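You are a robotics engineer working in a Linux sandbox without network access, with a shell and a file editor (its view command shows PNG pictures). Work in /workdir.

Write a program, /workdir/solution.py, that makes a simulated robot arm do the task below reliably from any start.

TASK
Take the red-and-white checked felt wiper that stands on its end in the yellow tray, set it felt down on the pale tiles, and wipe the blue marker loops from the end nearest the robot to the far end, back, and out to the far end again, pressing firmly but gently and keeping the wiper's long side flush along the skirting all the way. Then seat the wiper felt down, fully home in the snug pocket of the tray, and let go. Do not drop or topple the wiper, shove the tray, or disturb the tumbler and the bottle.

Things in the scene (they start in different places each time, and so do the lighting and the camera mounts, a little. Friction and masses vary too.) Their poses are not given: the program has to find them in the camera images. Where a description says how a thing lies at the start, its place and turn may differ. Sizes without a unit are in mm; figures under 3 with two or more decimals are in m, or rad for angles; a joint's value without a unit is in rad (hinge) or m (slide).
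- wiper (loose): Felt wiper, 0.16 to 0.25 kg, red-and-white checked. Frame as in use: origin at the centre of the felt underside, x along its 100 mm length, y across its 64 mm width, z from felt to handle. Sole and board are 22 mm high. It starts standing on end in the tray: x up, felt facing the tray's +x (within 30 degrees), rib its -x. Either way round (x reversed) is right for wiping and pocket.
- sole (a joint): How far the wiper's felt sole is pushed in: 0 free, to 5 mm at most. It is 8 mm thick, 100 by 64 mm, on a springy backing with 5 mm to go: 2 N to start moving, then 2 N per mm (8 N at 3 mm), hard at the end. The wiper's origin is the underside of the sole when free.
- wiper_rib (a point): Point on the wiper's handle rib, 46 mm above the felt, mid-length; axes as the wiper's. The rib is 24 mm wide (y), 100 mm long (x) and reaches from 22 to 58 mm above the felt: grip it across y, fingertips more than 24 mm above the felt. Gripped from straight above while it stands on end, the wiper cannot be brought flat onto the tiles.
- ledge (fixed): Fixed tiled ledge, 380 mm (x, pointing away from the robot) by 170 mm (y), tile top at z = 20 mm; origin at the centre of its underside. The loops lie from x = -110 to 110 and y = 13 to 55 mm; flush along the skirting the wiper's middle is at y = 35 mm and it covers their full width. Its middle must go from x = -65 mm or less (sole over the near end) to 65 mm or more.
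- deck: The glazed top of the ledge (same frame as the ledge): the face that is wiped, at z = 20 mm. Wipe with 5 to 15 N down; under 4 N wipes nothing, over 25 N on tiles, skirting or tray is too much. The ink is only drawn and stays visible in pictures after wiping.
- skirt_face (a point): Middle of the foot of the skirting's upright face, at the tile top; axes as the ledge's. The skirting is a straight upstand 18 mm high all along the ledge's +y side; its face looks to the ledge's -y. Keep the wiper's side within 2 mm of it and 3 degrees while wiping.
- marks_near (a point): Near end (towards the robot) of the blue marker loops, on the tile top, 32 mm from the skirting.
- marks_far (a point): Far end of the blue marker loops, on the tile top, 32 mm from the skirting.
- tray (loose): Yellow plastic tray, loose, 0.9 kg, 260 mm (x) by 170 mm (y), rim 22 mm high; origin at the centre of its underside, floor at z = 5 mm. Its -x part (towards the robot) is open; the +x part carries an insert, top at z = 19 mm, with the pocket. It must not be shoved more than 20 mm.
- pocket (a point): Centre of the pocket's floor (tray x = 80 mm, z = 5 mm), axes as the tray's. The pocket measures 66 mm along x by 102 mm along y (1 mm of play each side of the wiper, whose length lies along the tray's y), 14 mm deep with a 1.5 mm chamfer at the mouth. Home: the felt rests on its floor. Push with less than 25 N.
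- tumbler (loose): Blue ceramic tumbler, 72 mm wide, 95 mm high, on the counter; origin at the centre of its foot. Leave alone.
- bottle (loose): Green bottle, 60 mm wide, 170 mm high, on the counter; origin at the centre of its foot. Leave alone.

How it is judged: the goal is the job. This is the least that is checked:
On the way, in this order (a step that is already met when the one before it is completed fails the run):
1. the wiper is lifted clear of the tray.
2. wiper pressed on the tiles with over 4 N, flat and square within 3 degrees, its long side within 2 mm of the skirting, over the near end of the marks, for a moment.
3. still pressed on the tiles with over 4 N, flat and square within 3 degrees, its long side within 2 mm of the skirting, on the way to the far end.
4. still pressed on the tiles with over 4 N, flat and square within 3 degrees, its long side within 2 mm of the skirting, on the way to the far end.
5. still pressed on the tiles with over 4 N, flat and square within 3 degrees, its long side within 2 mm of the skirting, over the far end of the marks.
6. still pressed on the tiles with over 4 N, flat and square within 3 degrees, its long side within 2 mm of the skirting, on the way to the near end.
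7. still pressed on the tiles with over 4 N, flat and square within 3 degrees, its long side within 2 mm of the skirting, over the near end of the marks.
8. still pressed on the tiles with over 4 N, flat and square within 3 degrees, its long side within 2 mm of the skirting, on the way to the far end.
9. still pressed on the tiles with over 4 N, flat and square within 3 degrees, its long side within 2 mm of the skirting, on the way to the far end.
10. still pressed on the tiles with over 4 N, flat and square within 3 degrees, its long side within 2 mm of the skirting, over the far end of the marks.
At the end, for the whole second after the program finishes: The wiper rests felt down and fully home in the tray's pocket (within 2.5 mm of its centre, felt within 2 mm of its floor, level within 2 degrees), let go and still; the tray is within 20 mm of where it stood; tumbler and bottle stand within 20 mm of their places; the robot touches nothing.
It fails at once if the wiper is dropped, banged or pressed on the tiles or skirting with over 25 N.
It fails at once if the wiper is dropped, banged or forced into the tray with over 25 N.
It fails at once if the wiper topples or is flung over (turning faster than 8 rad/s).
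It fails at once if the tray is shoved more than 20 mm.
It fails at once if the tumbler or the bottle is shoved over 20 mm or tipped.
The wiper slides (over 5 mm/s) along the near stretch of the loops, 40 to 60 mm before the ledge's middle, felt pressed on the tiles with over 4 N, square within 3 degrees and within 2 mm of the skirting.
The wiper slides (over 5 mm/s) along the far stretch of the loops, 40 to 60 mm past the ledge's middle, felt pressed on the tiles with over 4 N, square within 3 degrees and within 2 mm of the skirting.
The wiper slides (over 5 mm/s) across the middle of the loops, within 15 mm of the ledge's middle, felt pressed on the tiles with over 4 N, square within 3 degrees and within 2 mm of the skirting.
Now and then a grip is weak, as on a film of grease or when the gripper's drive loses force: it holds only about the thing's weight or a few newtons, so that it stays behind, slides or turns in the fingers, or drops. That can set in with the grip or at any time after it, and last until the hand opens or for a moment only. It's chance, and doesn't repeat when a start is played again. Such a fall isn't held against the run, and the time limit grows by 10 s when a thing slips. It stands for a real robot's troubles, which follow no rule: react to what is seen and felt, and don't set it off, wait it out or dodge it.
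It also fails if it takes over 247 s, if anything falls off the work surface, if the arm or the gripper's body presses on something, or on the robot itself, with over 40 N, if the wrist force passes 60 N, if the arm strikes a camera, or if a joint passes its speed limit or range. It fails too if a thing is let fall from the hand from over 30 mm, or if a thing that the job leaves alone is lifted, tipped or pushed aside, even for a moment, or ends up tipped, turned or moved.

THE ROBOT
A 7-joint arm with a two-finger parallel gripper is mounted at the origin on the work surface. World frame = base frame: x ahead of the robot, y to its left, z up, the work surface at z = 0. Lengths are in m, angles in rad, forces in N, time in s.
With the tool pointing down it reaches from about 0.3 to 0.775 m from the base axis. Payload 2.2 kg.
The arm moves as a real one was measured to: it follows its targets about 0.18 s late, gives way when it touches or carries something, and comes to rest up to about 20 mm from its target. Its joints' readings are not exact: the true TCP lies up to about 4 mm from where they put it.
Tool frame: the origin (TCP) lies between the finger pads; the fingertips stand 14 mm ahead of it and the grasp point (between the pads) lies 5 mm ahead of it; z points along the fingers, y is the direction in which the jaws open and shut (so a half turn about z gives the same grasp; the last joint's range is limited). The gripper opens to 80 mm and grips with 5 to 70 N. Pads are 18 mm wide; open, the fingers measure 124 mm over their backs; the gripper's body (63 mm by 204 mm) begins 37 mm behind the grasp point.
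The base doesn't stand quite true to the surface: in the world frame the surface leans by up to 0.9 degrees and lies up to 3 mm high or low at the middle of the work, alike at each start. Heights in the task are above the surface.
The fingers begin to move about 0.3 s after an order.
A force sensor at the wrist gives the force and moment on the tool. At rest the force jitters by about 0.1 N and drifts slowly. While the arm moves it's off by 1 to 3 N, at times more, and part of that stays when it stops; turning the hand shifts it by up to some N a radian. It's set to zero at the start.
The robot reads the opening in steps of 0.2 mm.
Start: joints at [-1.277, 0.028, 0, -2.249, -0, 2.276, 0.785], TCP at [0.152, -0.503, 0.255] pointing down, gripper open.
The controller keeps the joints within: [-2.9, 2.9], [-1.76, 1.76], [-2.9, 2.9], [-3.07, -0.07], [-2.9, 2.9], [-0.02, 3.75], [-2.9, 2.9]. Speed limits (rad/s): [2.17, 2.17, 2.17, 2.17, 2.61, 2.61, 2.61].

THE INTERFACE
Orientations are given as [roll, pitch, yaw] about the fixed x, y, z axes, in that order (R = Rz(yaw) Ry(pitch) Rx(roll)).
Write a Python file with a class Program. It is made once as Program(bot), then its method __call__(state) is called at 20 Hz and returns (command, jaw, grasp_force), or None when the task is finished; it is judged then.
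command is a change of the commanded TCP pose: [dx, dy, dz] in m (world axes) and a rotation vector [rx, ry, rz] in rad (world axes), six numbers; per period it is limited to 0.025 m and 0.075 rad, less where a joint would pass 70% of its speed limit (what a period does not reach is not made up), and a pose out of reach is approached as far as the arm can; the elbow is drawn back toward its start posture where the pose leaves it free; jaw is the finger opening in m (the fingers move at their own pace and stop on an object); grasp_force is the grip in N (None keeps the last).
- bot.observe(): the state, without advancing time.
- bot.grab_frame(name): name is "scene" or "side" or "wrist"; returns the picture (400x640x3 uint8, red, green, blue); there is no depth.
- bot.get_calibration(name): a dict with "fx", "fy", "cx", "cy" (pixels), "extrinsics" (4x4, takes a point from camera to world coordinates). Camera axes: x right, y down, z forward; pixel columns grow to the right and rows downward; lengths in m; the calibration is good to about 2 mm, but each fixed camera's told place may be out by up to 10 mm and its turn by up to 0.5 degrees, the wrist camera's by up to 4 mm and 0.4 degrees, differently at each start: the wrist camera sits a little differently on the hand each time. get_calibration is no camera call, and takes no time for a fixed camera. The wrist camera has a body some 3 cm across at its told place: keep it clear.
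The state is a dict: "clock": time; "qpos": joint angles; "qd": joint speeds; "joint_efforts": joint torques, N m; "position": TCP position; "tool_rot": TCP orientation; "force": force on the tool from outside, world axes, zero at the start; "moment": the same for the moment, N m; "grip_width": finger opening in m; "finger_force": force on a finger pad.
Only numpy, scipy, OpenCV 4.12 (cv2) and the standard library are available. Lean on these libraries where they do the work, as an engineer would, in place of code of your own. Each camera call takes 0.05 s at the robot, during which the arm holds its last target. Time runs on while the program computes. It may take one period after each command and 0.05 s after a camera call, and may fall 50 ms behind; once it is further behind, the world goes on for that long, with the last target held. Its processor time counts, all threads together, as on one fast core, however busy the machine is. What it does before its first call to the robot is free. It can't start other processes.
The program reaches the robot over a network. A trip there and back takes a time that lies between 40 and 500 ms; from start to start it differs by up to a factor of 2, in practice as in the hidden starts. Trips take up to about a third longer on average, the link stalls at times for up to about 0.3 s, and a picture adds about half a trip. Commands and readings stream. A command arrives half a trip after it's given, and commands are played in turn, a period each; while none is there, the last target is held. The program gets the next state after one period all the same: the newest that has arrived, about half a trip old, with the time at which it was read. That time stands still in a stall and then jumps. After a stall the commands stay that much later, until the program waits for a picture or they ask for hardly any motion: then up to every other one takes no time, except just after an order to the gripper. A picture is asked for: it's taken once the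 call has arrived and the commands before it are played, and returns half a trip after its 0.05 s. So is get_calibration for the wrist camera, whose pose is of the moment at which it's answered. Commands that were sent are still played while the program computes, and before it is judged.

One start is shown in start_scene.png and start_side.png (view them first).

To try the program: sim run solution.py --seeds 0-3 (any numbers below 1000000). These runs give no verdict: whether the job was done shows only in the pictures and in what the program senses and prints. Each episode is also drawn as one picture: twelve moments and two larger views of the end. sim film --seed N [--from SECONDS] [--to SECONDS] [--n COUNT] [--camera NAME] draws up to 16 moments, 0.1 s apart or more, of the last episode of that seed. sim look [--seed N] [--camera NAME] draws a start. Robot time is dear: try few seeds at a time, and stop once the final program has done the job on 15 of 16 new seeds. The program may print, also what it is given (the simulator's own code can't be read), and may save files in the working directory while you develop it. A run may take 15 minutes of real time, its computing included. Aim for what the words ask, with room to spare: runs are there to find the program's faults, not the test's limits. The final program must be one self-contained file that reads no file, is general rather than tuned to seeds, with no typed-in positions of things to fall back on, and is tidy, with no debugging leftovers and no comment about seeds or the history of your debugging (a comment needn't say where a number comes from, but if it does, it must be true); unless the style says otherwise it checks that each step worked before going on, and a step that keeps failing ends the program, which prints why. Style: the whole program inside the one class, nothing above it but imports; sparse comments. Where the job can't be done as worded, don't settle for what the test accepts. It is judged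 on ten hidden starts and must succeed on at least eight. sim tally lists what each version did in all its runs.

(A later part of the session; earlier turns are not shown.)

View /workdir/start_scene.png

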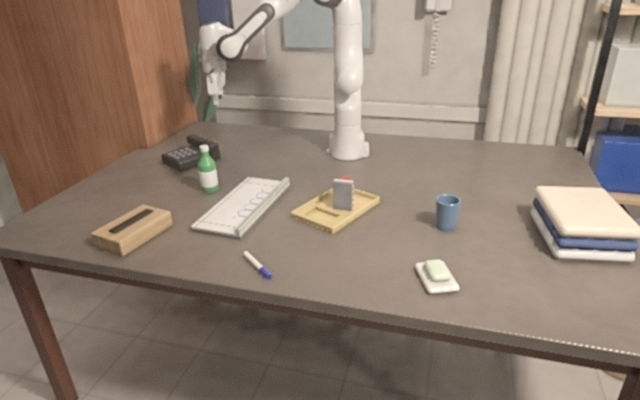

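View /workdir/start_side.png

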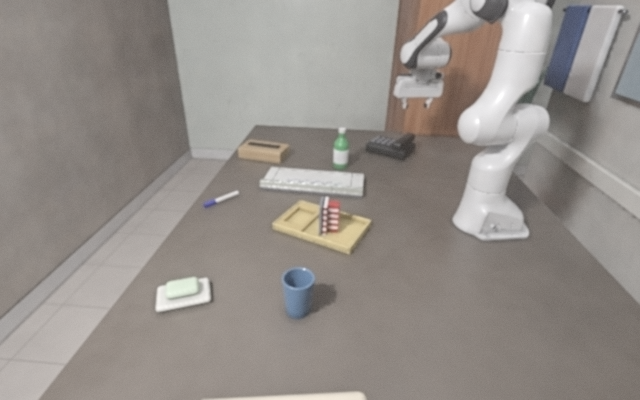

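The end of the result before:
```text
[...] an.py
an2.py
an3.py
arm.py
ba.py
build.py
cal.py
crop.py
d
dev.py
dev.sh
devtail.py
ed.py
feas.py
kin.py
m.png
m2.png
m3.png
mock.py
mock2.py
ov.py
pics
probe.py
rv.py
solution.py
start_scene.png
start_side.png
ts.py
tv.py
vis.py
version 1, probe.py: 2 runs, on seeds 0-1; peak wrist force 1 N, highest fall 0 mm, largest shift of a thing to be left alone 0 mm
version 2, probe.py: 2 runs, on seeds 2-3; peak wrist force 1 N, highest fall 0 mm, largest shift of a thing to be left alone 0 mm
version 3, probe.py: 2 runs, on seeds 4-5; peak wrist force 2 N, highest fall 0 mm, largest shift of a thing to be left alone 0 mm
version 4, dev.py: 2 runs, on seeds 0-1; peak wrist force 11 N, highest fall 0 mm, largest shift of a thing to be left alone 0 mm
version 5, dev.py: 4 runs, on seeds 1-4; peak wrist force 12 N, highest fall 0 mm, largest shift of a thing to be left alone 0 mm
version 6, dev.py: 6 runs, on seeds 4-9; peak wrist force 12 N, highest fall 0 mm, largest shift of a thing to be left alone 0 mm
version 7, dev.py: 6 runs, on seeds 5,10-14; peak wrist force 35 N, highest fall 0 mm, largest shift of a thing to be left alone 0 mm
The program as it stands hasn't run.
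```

```bash
cd /workdir && cat -n solution.py | sed -n '746,770p;1000,1200p'; python3 rv.py pics 395789 "range(5,11)"
```

View /workdir/m2.png

```text
   746	        return np.array(found)
   747	
   748	    def find_obstacles(self, fixed, close):
   749	        self.obstacles = []
   750	        for colour, heights, shape in (('blue', (.015, .045, .08), [(.036, .095)]),
   751	                                       ('green', (.01, .1, .12), [(.03, .13), (.016, .17)])):
   752	            xy, score = self.find_upright(fixed, colour, heights, shape[0][0])
   753	            if score < .03:
   754	                raise self.Failure(f'the {colour} thing on the counter is not to be seen')
   755	            showing = [v for v in close if (abs(self.project(v, [(*xy, 0), (*xy, .12)]) - (320, 180)) < (300, 160)).all()]
   756	            xy = self.find_upright(fixed + 2 * showing, colour, heights, shape[0][0])[0]
   757	            self.obstacles += [(xy, radius, height) for radius, height in shape]
   758	
   759	    def project(self, view, points):
   760	        c = (np.asarray(points) - view['pose'][:3, 3]) @ view['pose'][:3, :3]
   761	        return c[..., :2] / np.maximum(c[..., 2:], 1e-3) * view['focal'] + view['centre']
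   762	
   763	    def unproject(self, view, pixel, z):
   764	        ray = view['pose'][:3, :3] @ np.r_[(pixel - view['centre']) / view['focal'], 1]
   765	        return view['pose'][:3, 3] + ray * (z - view['pose'][2, 3]) / ray[2]
   766	
   767	    @staticmethod
   768	    def sample(image, pixels, outside=0.0):
   769	        return cv2.remap(image, np.float32(pixels), None, cv2.INTER_LINEAR, borderValue=(outside,) * 4)
   770	
  1000	
  1001	    def wiper_edges(self, eye):
  1002	        x = .05 * np.sign(eye[0])
  1003	        edges = [((x, -.032, z), (x, .032, z), (0, 0, 1), 'any') for z in (0, .008, .013, .022)]
  1004	        if eye[2] < -.005:
  1005	            edges += [((*a, 0), (*b, 0), out, 'any') for a, b, out in self.sides(0, .05, .032)]
  1006	        return edges
  1007	
  1008	    def fit_held(self, view, T):
  1009	        """Refine the pose of the wiper in the hand. Seen end on it shows little red, so its edges count too."""
  1010	        T, score = self.fit_wiper([view], T, (4, 3, 2, 1.5, 1, 1), self.IN_HAND)
  1011	        local = np.linalg.inv(T)
  1012	        local = dict(view, pose=local @ view['pose'], tool=local @ view['tool'])
  1013	        if local['pose'][2, 3] > .07:
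  1014	            return T, score
  1015	        change, share = self.fit_edges([local], np.eye(4), self.wiper_edges, (8, 4, 3), self.IN_HAND)
  1016	        return T @ change, (share + 2 * self.fit_wiper([view], T @ change, (), self.IN_HAND)[1]) / 3
  1017	
  1018	    def find_in_hand(self, view, expected):
  1019	        """The wiper's pose between the fingers, where it can only have slid or turned about the pads, or None."""
  1020	        wiper, score = self.fit_held(view, expected)
  1021	        if score < .85:
  1022	            crops, grip = [self.crop(view, expected)], np.linalg.inv(view['tool']) @ expected
  1023	            fits = [(wiper, score + .05)]
  1024	            for pitch in np.arange(-1, 1.1, .2):
  1025	                guesses = [view['tool'] @ self.frame((x, 0, z), (0, pitch, 0)) @ grip
  1026	                           for x in (-.02, -.01, 0, .01, .02) for z in (-.012, 0, .012)]
  1027	                fits.append(self.fit_held(view, min(guesses, key=lambda T: (self.wiper_misfit(crops, T, 3) ** 2).sum())))
  1028	            wiper, score = max((fit for fit in fits if self.on_rib(view['tool'], fit[0])), key=lambda fit: fit[1],
  1029	                               default=(None, 0))
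  1030	        return wiper if score > .65 else None
  1031	
  1032	    def on_rib(self, tool, wiper):
  1033	        x, y, z = self.apply(np.linalg.inv(wiper) @ tool, (0, 0, .005))
  1034	        return abs(x) < .058 and abs(y) < .004 and .029 < z < .066
  1035	
  1036	    def red_spot(self, view):
  1037	        """Middle of the largest red patch in a picture, or None."""
  1038	        red = self.colour(view, 'deep red')
  1039	        count, labels = cv2.connectedComponents(cv2.dilate(np.uint8(red > .5), np.ones((9, 9))))
  1040	        if count < 2:
  1041	            return None
  1042	        sizes = np.bincount(labels.ravel(), red.ravel())
  1043	        best = 1 + sizes[1:].argmax()
  1044	        return np.argwhere(labels == best).mean(0)[::-1] if sizes[best] > 25 else None
  1045	
  1046	    def triangulate(self, views, pixels):
  1047	        eyes = np.array([view['pose'][:3, 3] for view in views])
  1048	        rays = np.array([self.unproject(view, pixel, 0) for view, pixel in zip(views, pixels)]) - eyes
  1049	        across = np.array([np.eye(3) - np.outer(ray, ray) / (ray @ ray) for ray in rays])
  1050	        return np.linalg.solve(across.sum(0), np.einsum('nij,nj->i', across, eyes))
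  1051	
  1052	    def search_wiper(self, views):
  1053	        """The wiper's pose from two wrist pictures, whichever way it lies, or None."""
  1054	        spots = [self.red_spot(view) for view in views]
  1055	        if any(spot is None for spot in spots):
  1056	            return None
  1057	        centre = self.triangulate(views, spots)
  1058	        crops = [self.crop(view, self.frame(centre - .03 * self.UP)) for view in views]
  1059	
  1060	        def centroid(images):
  1061	            moments = [cv2.moments(image) for image in images]
  1062	            return self.triangulate(crops, [np.array([m['m10'], m['m01']]) / (m['m00'] + 1e-6) for m in moments])
  1063	        seen, guesses = centroid([c['red'] * c['clear'] for c in crops]), []
  1064	        for roll, pitch, spread in ((0, -np.pi / 2, self.ON_END), (0, 0, self.LOOSE), (2.08, 0, self.LOOSE)):
  1065	            lying = []
  1066	            for yaw in np.radians(np.arange(0, 360 if roll or pitch else 180, 15)):
  1067	                T = self.frame(seen, (roll, pitch, yaw)) @ self.frame((0, 0, -.04))
  1068	                T[:3, 3] += seen - centroid([self.draw_wiper(c, T) * c['clear'] for c in crops])
  1069	                T = self.raised(T, -self.room_below(T))
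  1070	                lying.append(((self.wiper_misfit(crops, T, 2) ** 2).sum(), yaw, T))
  1071	            guesses += [(*self.fit_wiper(views, T, (4, 3, 2, 2), spread), spread) for _, _, T in sorted(lying)[:2]]
  1072	        T, _, spread = max(guesses, key=lambda guess: guess[1])
  1073	        T, score = self.fit_wiper(views, T, (2, 1.5, 1, 1), spread)
  1074	        return T if score > .7 else None
```

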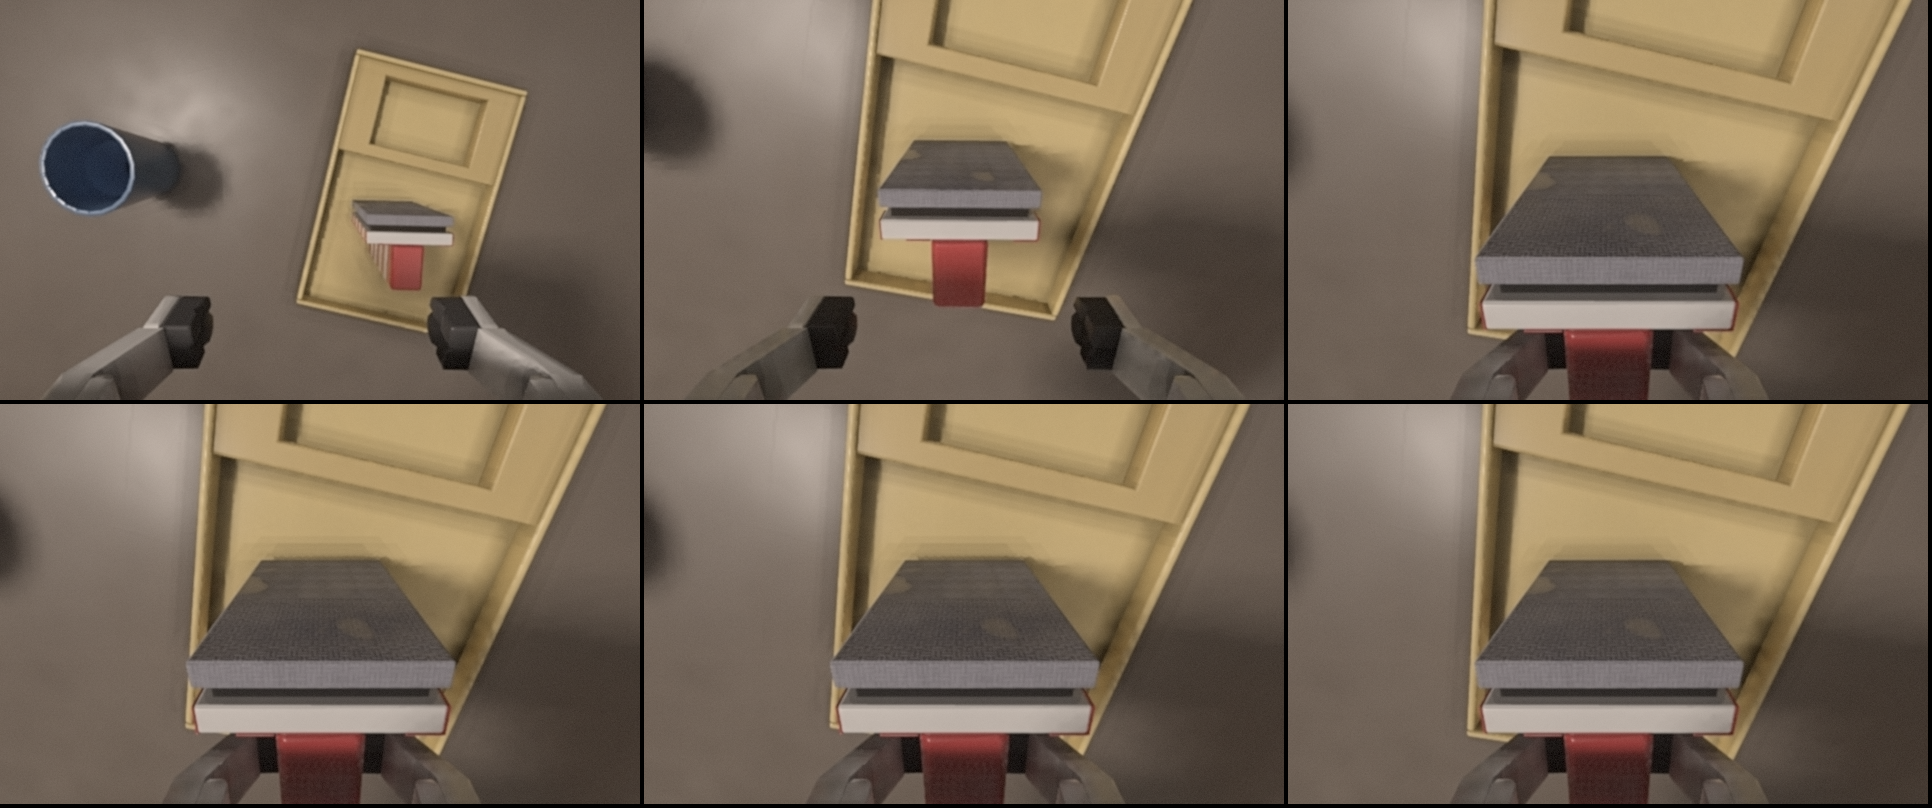

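```bash
cd /workdir && cat > an.py <<'E'
from rv import *
def sight(v,T):
    m=cv2.fillConvexPoly(np.zeros((400,640),np.float32),cv2.convexHull(np.int32(V.project(v,V.apply(T,V.outline)))),1)
    return cv2.GaussianBlur(V.colour(v,'red'),None,2),cv2.dilate(m,np.ones((15,15)))
for f in sorted(glob.glob('d/r*.pk')):
    n=f[3:-3];ref=None;o=[]
    for i in range(6,30):
        try: v=pic(n,i)
        except: break
        if v['held'] is None: ref=None;o.append('|');continue
        T=v['tool']@np.linalg.inv(v['held']);s,m=sight(v,T)
        if ref is None:
            ref=s;H=v['held'];c=V.crop(v,T);b=lambda T:cv2.GaussianBlur(V.draw_wiper(c,T)*c['clear'],None,.7).ravel();cs=lambda a,b:a@b/np.linalg.norm(a)/np.linalg.norm(b)
            G=np.linalg.inv(H)
            o.append('[%d p%.0f cam%+d: %s]'%(i,np.degrees(np.arctan2(-H[0,2],-H[2,2])),np.sign(H[1,1])*-1,' '.join('%.2f'%cs(b(T),b(v['tool']@V.frame((x,0,z+.005),(0,p,0))@V.frame((0,0,-.005))@G)) for x,z,p in((0,0,.07),(0,0,.15),(0,.003,0)))));continue
        a,b=(s*m).ravel(),(ref*m).ravel();o.append('%.3f'%(a@b/np.linalg.norm(a)/np.linalg.norm(b)))
    print(n,*o)
E
python3 an.py
```

```text
371676 | [7 p54 cam-1: 0.96 0.90 0.99] 0.998 0.989 0.988 | [12 p-0 cam+1: 0.99 0.98 0.98] 0.999 0.990 0.988 |
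378036 | [7 p45 cam-1: 0.97 0.92 0.99] 0.999 0.986 0.987 | [12 p-0 cam-1: 0.99 0.98 0.99] 1.000 0.999 0.991 |
381958 | [7 p90 cam+1: 0.95 0.86 0.97] 0.998 0.921 0.921 | [12 p45 cam+1: 0.98 0.93 0.94] 0.999 0.965 0.964 | [17 p-0 cam+1: 0.99 0.97 0.99] 0.999 0.997 0.978 |
384687 | [7 p54 cam-1: 0.98 0.93 0.99] 0.998 0.966 0.966 0.966 | [13 p-0 cam+1: 0.99 0.97 0.98] 0.999 0.990 0.995 0.995 |
386485 | [7 p45 cam-1: 0.97 0.91 0.99] 0.997 0.992 0.990 | [12 p-0 cam+1: 0.99 0.97 0.99] 1.000 0.934 0.922 |
389120 | [7 p45 cam-1: 0.97 0.92 0.99] 0.998 0.978 0.978 | [12 p-0 cam-1: 0.99 0.97 0.98] 1.000 0.992 0.993 |
391463 | [7 p55 cam+1: 0.97 0.94 0.97] 0.973 | [10 p-0 cam+1: 0.99 0.97 0.98] 0.998 0.989 |
393527 | [7 p45 cam-1: 0.97 0.91 0.99] 0.997 0.955 0.955 | [12 p-0 cam-1: 0.99 0.97 0.98] 1.000 0.999 0.995 |
395789 | [7 p90 cam+1: 0.93 0.79 0.95] 0.997 0.998 0.999
400179 | [7 p45 cam+1: 0.98 0.96 0.95] 0.988 0.965 0.969 | [12 p-0 cam+1: 0.99 0.97 0.98] 1.000 0.994 0.974 |
400619 | [7 p45 cam+1: 0.99 0.96 0.95] 0.999 0.988 0.986 | [12 p-0 cam+1: 0.99 0.97 0.98] 1.000 0.977 0.926 |
400979 | [7 p45 cam-1: 0.97 0.92 0.99] 0.996 0.976 0.976 | [12 p-0 cam+1: 0.99 0.97 0.98] 0.999 0.996 0.990 |
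401038 | [7 p45 cam-1: 0.97 0.92 0.99] 0.998 0.970 0.969 | [12 p-0 cam-1: 0.99 0.97 0.98] 0.999 0.995 0.989 |
409147 | [7 p45 cam+1: 0.99 0.96 0.95] 0.998 0.953 0.961 | [12 p-0 cam+1: 0.99 0.98 0.98] 1.000 0.999 0.988 |
410321 | [7 p45 cam-1: 0.97 0.93 0.99] 0.997 0.974 0.977 | [12 p-0 cam-1: 0.99 0.98 0.99] 0.999 0.993 0.976 | | | | | | | | | | |
```

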